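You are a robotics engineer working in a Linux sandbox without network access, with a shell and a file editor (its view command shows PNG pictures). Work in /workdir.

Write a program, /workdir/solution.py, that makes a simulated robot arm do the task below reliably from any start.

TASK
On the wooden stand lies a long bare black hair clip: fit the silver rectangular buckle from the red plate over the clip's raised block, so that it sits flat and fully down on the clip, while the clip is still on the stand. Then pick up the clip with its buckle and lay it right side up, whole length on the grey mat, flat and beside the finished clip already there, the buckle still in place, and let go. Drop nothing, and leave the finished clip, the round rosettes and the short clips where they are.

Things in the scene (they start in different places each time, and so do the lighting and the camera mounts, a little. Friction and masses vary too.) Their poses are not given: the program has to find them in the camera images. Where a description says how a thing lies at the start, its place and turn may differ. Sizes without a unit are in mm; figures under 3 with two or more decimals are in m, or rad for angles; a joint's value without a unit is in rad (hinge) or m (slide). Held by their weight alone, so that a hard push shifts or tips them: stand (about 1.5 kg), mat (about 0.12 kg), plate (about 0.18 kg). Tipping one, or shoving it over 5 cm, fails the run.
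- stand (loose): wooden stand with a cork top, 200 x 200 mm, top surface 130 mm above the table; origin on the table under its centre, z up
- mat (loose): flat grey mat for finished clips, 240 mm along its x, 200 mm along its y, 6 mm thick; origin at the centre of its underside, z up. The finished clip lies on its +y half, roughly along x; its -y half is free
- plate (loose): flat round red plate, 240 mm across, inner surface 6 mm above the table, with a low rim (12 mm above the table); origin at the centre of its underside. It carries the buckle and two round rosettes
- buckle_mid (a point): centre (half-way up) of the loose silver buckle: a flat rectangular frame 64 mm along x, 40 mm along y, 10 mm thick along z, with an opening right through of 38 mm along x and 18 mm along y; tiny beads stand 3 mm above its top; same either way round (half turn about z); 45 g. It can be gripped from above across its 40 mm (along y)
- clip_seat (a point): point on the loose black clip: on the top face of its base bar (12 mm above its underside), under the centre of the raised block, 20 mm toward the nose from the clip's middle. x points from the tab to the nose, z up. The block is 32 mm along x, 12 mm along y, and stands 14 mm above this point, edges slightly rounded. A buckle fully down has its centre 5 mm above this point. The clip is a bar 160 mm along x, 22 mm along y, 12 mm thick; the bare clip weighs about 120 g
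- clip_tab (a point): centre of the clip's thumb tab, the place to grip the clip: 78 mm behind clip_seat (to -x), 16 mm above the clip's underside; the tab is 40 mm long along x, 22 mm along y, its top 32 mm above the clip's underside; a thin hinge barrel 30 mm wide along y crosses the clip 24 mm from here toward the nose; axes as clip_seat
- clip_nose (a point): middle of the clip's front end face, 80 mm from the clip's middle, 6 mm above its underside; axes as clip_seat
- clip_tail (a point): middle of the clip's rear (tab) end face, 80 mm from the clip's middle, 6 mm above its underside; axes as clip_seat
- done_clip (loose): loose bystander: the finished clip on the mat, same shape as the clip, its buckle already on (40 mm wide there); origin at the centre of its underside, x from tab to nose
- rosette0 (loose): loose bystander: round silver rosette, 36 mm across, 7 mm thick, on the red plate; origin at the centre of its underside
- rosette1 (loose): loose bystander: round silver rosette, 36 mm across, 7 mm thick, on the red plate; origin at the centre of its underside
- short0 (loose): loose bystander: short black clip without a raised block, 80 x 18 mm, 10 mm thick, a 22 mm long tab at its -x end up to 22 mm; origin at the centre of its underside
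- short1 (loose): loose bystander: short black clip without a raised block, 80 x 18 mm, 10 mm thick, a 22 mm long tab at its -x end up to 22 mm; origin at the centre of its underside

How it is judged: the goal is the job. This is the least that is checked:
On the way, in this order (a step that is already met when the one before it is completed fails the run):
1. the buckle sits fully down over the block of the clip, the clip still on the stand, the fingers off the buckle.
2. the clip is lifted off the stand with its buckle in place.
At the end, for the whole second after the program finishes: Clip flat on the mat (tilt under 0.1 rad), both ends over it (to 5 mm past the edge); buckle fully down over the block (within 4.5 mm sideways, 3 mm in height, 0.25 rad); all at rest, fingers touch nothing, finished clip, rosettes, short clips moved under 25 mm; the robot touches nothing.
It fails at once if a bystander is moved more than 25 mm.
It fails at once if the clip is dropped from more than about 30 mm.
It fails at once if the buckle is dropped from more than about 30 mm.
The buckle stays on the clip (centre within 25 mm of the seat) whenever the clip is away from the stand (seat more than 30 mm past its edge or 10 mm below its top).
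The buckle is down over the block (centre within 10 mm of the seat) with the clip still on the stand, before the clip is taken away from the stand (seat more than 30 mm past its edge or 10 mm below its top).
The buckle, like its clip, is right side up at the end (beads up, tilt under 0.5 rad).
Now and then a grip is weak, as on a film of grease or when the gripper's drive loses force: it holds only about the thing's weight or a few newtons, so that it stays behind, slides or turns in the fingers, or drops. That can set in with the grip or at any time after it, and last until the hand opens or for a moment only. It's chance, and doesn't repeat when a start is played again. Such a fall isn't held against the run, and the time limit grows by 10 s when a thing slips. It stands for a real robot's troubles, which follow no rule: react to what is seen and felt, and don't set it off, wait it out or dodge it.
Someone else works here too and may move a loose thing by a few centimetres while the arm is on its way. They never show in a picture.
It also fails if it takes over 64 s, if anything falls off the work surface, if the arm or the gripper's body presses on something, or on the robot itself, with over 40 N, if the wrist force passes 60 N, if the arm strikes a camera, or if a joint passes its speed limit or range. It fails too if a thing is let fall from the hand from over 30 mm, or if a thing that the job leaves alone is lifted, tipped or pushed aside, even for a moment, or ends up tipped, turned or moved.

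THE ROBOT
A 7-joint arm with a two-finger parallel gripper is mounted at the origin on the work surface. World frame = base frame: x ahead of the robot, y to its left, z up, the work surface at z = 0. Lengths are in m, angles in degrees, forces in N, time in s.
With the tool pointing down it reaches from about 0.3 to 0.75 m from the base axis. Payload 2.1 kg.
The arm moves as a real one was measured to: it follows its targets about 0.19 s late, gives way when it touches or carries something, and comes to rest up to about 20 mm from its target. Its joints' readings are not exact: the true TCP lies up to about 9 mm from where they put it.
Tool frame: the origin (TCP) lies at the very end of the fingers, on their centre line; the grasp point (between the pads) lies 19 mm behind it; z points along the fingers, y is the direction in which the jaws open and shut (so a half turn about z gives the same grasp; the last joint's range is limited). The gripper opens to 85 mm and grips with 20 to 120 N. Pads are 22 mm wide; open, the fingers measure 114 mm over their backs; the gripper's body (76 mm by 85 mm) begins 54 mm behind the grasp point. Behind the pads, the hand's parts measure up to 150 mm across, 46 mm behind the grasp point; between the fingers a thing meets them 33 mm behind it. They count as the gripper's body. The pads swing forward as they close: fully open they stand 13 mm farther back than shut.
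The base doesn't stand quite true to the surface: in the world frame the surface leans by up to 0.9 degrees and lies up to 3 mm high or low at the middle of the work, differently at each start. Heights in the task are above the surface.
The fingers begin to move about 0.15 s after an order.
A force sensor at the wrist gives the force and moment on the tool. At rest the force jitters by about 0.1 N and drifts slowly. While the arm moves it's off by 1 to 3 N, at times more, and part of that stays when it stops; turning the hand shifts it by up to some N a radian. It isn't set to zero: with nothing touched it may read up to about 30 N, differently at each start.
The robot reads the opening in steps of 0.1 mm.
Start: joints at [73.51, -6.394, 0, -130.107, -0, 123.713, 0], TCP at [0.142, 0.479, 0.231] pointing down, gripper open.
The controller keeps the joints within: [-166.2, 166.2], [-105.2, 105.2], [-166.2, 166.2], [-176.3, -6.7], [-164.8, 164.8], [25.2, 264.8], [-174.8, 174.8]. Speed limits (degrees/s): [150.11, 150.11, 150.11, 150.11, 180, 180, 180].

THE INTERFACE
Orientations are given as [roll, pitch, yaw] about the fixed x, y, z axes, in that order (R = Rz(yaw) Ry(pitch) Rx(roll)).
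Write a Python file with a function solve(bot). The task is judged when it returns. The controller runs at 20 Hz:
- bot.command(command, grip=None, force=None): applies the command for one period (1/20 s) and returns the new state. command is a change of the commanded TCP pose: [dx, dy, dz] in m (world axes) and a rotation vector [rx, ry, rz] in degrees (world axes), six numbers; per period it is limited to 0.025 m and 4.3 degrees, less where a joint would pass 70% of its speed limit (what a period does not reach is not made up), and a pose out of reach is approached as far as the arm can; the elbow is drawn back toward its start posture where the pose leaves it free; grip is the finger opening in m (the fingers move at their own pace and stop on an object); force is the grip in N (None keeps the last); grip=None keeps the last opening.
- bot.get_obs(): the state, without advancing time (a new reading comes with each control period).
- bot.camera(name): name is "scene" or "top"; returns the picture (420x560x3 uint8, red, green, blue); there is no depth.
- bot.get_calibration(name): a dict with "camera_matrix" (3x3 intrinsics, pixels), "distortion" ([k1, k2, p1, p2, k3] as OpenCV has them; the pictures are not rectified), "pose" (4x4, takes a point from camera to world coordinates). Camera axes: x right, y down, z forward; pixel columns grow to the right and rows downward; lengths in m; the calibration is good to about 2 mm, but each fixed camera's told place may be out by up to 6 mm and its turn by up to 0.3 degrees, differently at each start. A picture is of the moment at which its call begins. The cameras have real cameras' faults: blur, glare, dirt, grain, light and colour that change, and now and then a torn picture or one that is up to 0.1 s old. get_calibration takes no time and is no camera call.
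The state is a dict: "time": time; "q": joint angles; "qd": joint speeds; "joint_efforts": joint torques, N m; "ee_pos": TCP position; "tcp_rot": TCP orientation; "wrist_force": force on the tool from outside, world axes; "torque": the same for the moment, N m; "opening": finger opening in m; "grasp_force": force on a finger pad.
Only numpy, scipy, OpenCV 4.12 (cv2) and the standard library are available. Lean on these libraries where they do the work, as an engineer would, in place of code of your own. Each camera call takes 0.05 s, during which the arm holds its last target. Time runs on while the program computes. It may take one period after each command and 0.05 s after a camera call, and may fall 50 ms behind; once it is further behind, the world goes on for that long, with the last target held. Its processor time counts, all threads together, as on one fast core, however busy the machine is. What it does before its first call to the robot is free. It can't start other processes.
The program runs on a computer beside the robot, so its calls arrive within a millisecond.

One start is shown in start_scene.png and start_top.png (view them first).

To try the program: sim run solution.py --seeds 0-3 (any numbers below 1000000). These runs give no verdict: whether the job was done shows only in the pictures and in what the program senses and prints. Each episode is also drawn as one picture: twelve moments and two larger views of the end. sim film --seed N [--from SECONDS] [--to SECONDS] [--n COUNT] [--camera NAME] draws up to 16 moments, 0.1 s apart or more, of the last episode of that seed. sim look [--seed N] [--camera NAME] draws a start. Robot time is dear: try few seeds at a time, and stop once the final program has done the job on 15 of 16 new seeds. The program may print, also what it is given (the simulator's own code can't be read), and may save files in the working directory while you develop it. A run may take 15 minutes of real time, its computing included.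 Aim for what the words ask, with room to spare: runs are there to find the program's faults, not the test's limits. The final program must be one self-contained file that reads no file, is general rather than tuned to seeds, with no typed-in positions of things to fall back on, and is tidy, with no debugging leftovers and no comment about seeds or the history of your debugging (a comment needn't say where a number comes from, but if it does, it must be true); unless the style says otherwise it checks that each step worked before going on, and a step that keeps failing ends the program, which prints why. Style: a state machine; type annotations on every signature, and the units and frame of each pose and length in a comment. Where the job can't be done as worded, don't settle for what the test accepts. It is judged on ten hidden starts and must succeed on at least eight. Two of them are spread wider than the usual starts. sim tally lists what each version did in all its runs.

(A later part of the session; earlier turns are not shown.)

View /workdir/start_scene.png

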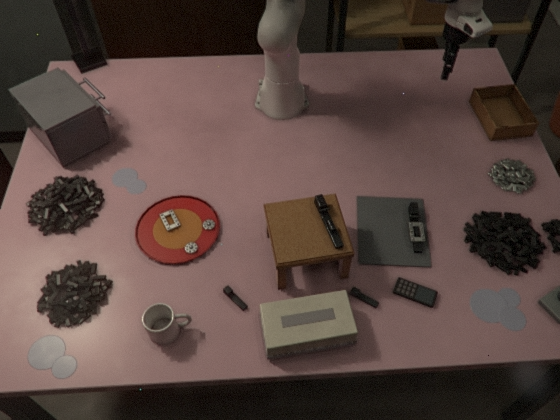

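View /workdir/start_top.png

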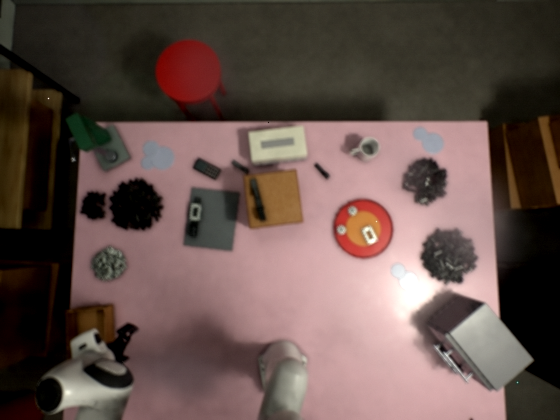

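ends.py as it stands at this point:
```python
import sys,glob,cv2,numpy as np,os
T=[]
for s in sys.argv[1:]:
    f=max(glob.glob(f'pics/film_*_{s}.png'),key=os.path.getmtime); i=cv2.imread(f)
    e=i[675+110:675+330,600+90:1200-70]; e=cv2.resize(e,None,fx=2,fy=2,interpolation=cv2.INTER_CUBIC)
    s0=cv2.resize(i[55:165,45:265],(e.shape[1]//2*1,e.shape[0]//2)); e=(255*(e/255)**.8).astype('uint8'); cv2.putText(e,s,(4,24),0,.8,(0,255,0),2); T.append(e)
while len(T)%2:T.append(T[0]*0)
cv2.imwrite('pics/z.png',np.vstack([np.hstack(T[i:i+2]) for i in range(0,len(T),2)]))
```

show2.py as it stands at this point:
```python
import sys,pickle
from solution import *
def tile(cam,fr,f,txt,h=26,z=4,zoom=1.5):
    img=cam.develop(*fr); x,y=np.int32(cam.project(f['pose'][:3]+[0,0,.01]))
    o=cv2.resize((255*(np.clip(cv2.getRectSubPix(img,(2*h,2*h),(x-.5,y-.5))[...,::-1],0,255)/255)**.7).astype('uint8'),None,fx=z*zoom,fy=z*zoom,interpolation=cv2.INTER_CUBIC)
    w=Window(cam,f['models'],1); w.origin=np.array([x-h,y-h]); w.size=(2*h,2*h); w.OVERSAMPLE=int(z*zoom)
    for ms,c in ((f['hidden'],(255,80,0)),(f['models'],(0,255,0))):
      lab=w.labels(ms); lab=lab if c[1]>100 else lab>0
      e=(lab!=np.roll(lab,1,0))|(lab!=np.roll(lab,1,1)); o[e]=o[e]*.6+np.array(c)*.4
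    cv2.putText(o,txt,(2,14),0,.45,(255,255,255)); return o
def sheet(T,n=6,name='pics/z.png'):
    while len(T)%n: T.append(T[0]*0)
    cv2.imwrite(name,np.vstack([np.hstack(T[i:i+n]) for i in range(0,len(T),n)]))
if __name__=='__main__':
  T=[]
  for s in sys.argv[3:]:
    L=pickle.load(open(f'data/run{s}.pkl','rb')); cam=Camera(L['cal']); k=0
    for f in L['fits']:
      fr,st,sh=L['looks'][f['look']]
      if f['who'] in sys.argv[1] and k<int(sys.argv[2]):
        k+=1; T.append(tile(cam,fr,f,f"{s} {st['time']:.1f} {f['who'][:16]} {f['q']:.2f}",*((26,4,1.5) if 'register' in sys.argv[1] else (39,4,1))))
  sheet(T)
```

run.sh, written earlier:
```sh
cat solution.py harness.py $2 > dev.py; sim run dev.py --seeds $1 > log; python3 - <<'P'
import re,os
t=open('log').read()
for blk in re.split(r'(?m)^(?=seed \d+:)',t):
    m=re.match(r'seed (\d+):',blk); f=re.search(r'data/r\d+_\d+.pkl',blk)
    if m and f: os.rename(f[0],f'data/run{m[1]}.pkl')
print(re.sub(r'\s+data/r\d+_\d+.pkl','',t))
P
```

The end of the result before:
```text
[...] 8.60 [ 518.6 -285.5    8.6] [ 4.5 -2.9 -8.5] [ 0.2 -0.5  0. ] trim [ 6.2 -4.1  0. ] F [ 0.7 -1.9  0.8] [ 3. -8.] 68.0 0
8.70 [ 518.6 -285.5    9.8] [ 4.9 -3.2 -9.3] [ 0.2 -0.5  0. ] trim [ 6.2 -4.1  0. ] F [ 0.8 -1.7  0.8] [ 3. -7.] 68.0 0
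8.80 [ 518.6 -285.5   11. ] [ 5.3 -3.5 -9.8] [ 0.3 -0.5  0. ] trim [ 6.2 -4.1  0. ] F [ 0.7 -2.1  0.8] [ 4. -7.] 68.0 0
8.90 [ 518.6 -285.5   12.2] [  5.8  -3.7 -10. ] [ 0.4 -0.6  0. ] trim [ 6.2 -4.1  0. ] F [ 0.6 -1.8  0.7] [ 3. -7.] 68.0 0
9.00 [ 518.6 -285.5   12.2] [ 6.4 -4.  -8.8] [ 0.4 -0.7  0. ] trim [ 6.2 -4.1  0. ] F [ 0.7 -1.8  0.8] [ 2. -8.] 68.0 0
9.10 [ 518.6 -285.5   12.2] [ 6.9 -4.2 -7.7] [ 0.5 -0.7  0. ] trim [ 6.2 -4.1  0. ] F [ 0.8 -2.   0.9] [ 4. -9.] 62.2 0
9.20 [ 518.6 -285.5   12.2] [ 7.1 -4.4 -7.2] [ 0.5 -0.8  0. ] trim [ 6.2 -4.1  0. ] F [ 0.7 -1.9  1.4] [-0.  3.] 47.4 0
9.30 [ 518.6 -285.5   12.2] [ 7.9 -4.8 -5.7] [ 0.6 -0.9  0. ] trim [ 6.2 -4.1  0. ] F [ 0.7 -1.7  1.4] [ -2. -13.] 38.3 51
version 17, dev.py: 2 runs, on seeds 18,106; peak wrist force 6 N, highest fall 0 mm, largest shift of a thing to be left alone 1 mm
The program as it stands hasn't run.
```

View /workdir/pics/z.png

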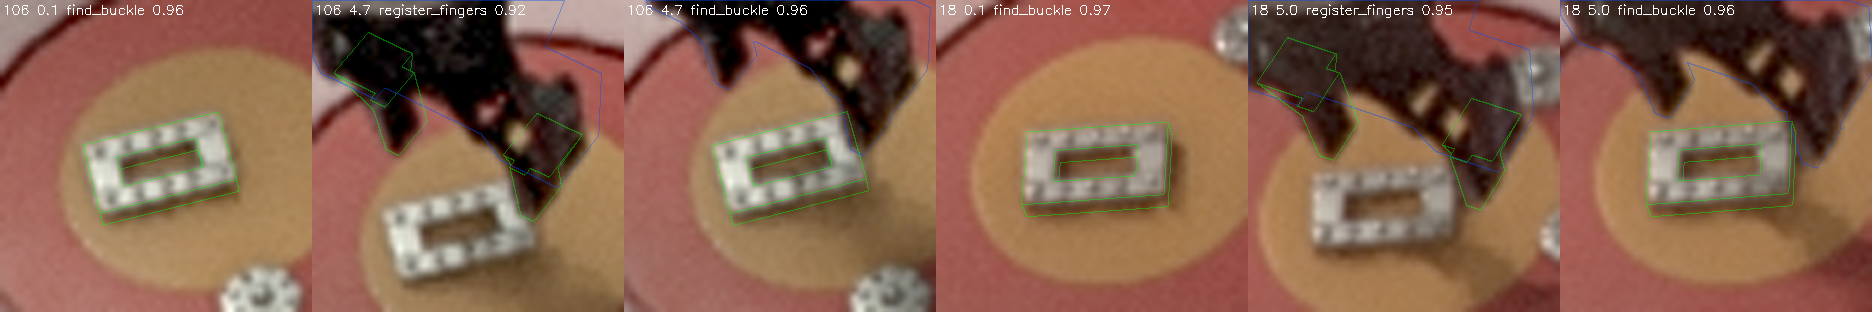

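```bash
cd /workdir && sim run solution.py --seeds 200-205 | grep -v drawn; python3 ends.py 200 201 202 203 204 205; sim tally | tail -1
```

View /workdir/pics/z.png

```text
seed 200: ran (34.04 s, 0.89 s of it while the program computed)
  peaks (forces smoothed over 0.04 s; joint_speed as a share of its limit): {'wrist_N': 7.05, 'joint_speed': 0.55}
  printed:
    Done: the clip lies on the mat with its buckle on.
seed 201: ran (48.46 s, 0.96 s of it while the program computed)
  peaks (forces smoothed over 0.04 s; joint_speed as a share of its limit): {'wrist_N': 7.71, 'joint_speed': 0.41}
  printed:
    11.8 s: the held buckle doesn't look right
    Done: the clip lies on the mat with its buckle on.
seed 202: ran (34.33 s, 0.82 s of it while the program computed)
  peaks (forces smoothed over 0.04 s; joint_speed as a share of its limit): {'wrist_N': 9.53, 'joint_speed': 0.41}
  printed:
    Done: the clip lies on the mat with its buckle on.
seed 203: ran (34.08 s, 0.88 s of it while the program computed)
  peaks (forces smoothed over 0.04 s; joint_speed as a share of its limit): {'wrist_N': 6.37, 'joint_speed': 0.39}
  printed:
    Done: the clip lies on the mat with its buckle on.
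seed 204: ran (32.6 s, 1.0 s of it while the program computed)
  peaks (forces smoothed over 0.04 s; joint_speed as a share of its limit): {'wrist_N': 6.97, 'joint_speed': 0.37}
  printed:
    Done: the clip lies on the mat with its buckle on.
seed 205: ran (34.36 s, 0.76 s of it while the program computed)
  peaks (forces smoothed over 0.04 s; joint_speed as a share of its limit): {'wrist_N': 7.0, 'joint_speed': 0.39}
  printed:
    Done: the clip lies on the mat with its buckle on.
6 run
version 18, solution.py as it stands: 6 runs, on seeds 200-205; peak wrist force 10 N, highest fall 4 mm, largest shift of a thing to be left alone 1 mm
```

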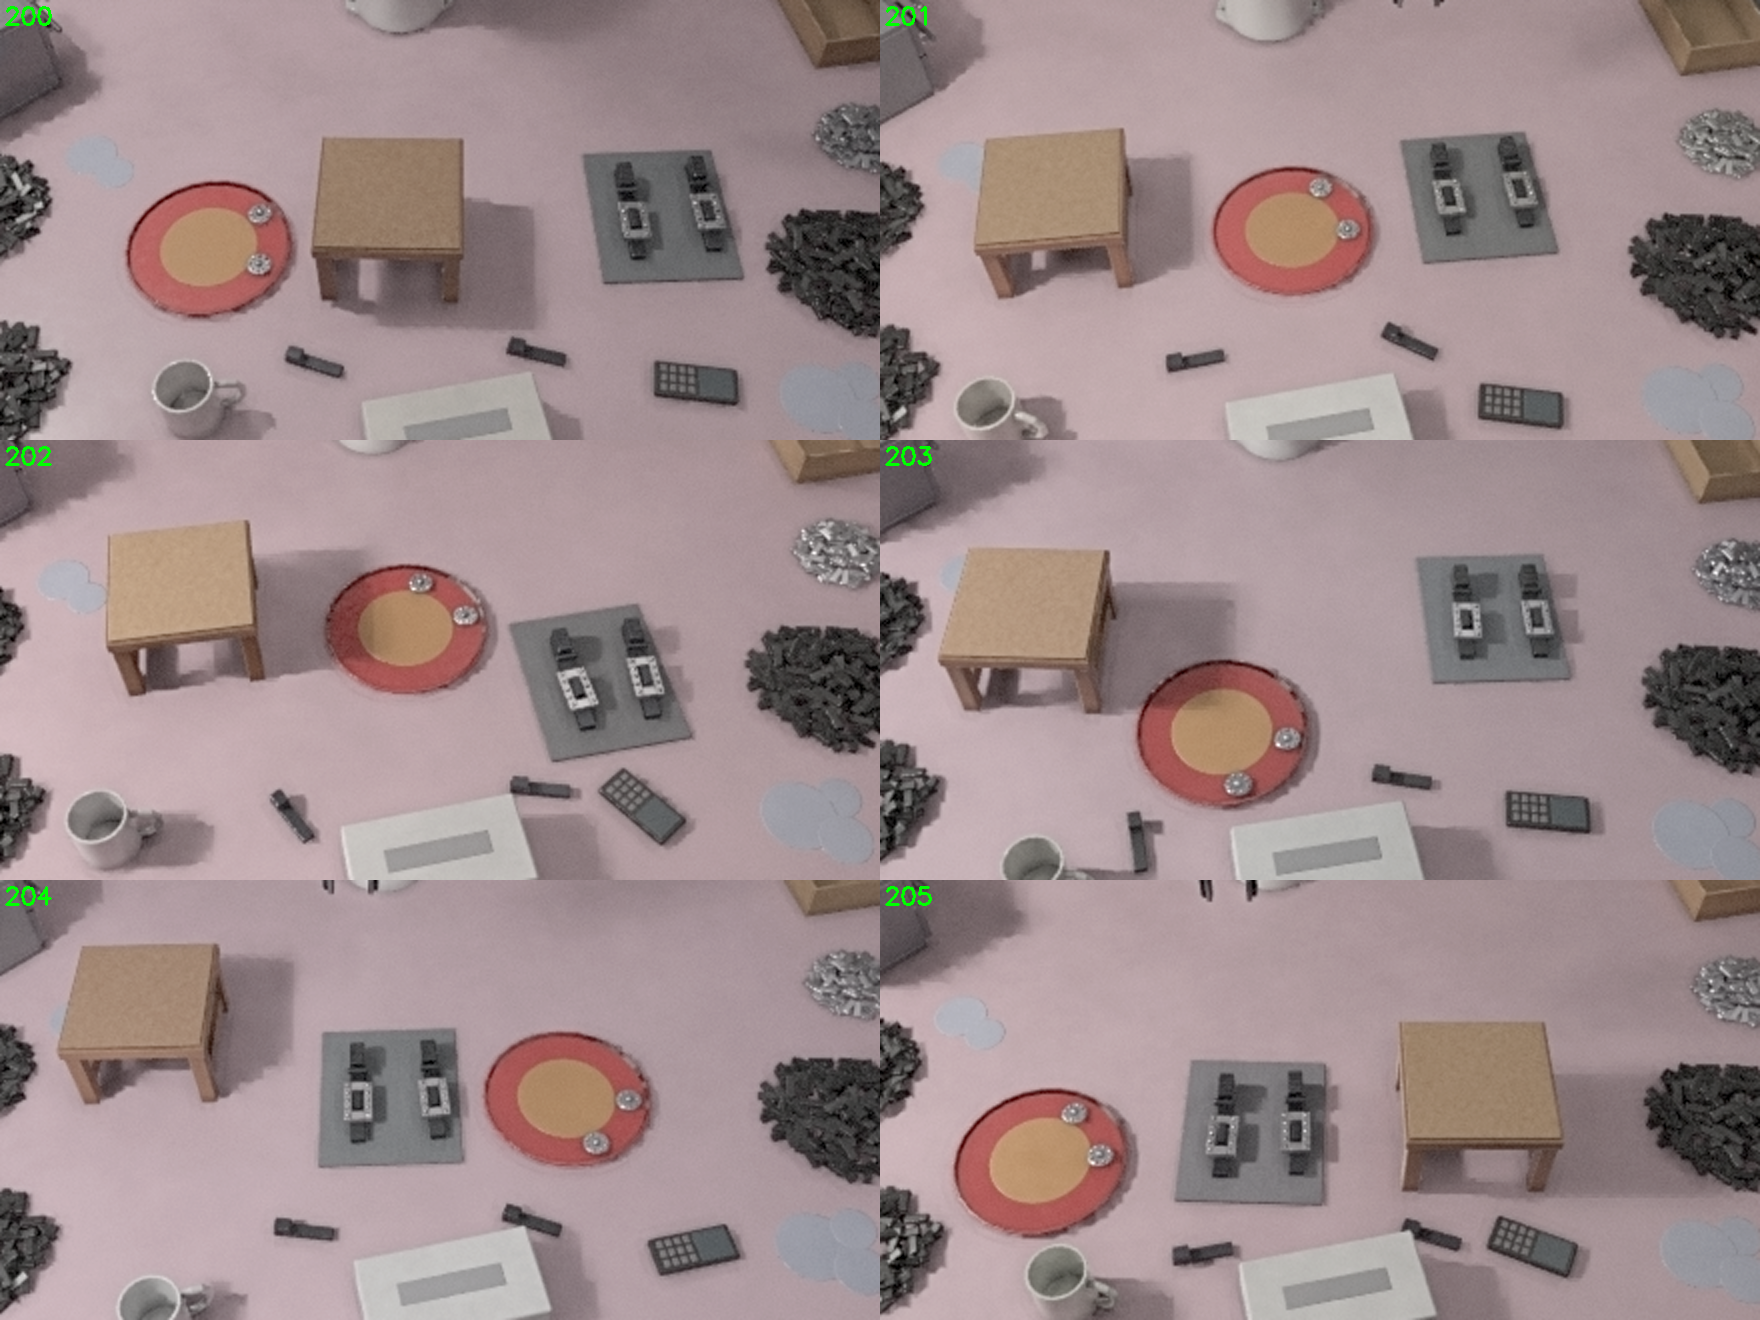

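```bash
cd /workdir && sim film --seed 201 --from 10.5 --to 25.5 --n 6 --camera scene; sim run solution.py --seeds 206-210 | grep -v drawn; python3 ends.py 206 207 208 209 210; sim tally | tail -1; ls -t pics | head -8
```

View /workdir/pics/z.png

```text
picture: /workdir/pics/part_2_201.png
seed 206: ran (32.38 s, 1.08 s of it while the program computed)
  peaks (forces smoothed over 0.04 s; joint_speed as a share of its limit): {'wrist_N': 6.97, 'joint_speed': 0.45}
  printed:
    Done: the clip lies on the mat with its buckle on.
seed 207: ran (33.72 s, 0.88 s of it while the program computed)
  peaks (forces smoothed over 0.04 s; joint_speed as a share of its limit): {'wrist_N': 8.3, 'joint_speed': 0.37}
  printed:
    Done: the clip lies on the mat with its buckle on.
seed 208: ran (32.77 s, 0.97 s of it while the program computed)
  peaks (forces smoothed over 0.04 s; joint_speed as a share of its limit): {'wrist_N': 12.35, 'joint_speed': 0.4}
  printed:
    Done: the clip lies on the mat with its buckle on.
seed 209: ran (1.45 s)
  peaks (forces smoothed over 0.04 s; joint_speed as a share of its limit): {'wrist_N': 0.03, 'joint_speed': 0.0}
  printed:
    Stopped: the red plate is not to be seen
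seed 210: ran (31.94 s, 0.99 s of it while the program computed)
  peaks (forces smoothed over 0.04 s; joint_speed as a share of its limit): {'wrist_N': 6.24, 'joint_speed': 0.39}
  printed:
    Done: the clip lies on the mat with its buckle on.
5 run
version 18, solution.py as it stands: 11 runs, on seeds 200-210; peak wrist force 12 N, highest fall 4 mm, largest shift of a thing to be left alone 1 mm
film_62_210.png
film_62_208.png
film_62_207.png
film_62_206.png
part_2_201.png
z.png
film_57_205.png
film_57_204.png
Traceback (most recent call last):
  File "/workdir/ends.py", line 4, in <module>
    f=max(glob.glob(f'pics/film_*_{s}.png'),key=os.path.getmtime); i=cv2.imread(f)
ValueError: max() iterable argument is empty
```

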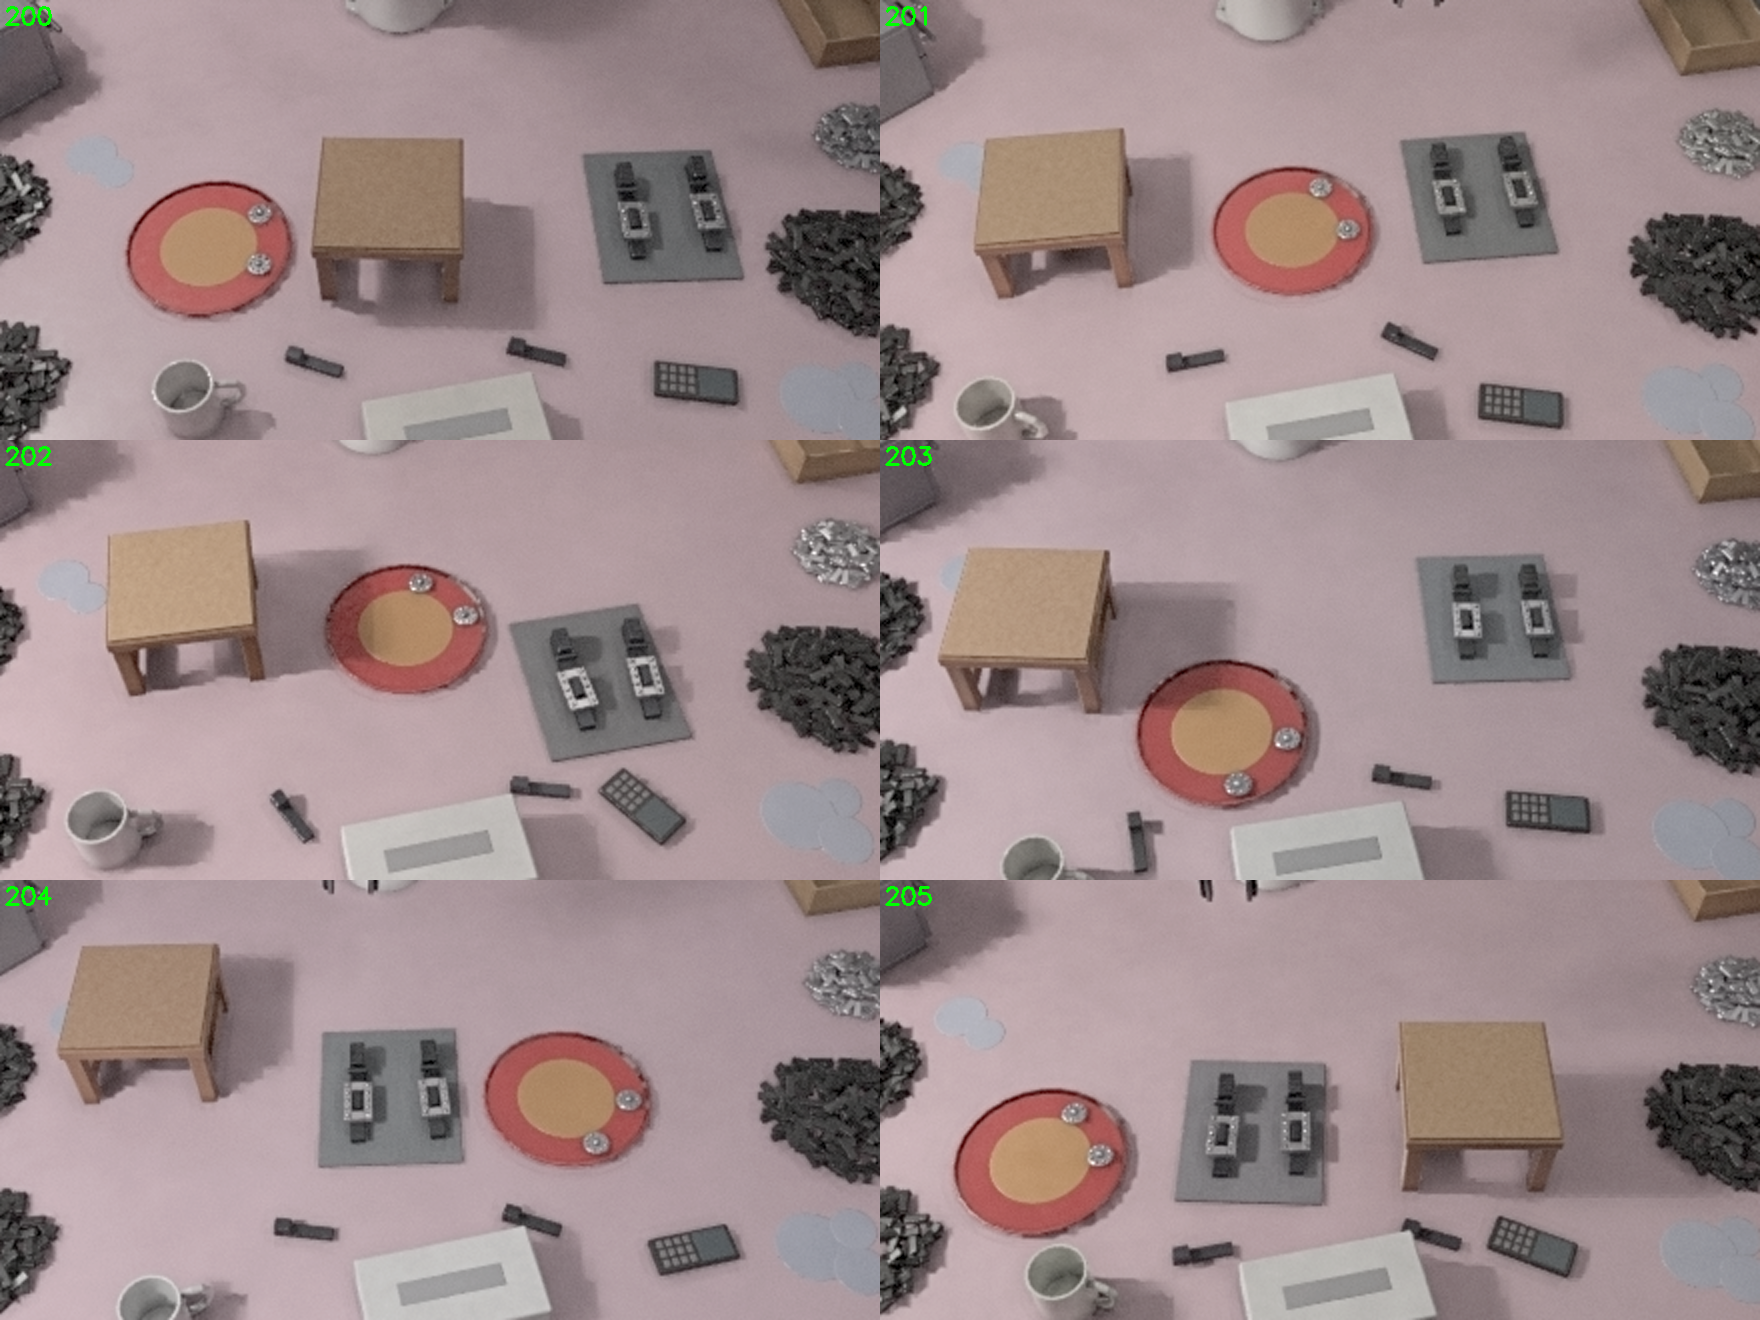

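```bash
cd /workdir && python3 ends.py 206 207 208 210; cp pics/z.png pics/z2.png; cat > f7.py <<'E'

def _sv(self):
    self.look(); self.look(); raise Failure('end of probe')
Job.survey=_sv
E
bash run.sh 209 f7.py; python3 - <<'E'
from show2 import *
L=pickle.load(open('data/run209.pkl','rb')); cam=Camera(L['cal']); img=cam.develop(*L['looks'][0][0]); p=Picture(cam,img)
red=np.clip((p.red-p.green)/(p.total+60),0,.3)
cv2.imwrite('pics/z.png',cv2.resize(np.hstack([img[...,::-1],cv2.merge([red*850]*3)]).clip(0,255).astype('uint8'),None,fx=1.7,fy=1.7))
print(p.match(red, ring_shape(0.070, 0.120, 0.020), 0.14, PLATE_TOP,WORK_CENTRE, WORK_SPAN, 0.005))
E
```

View /workdir/pics/z.png

View /workdir/pics/z2.png

View /workdir/pics/part_2_201.png

```text
seed 209: ran (1.75 s)
  peaks (forces smoothed over 0.04 s; joint_speed as a share of its limit): {'wrist_N': 0.03, 'joint_speed': 0.0}
  printed:
    Stopped: end of probe
1 run

(array([ 0.48 , -0.02 ,  0.006,  0.   ,  0.   ,  0.   ]), 0.01573103480041027)
```

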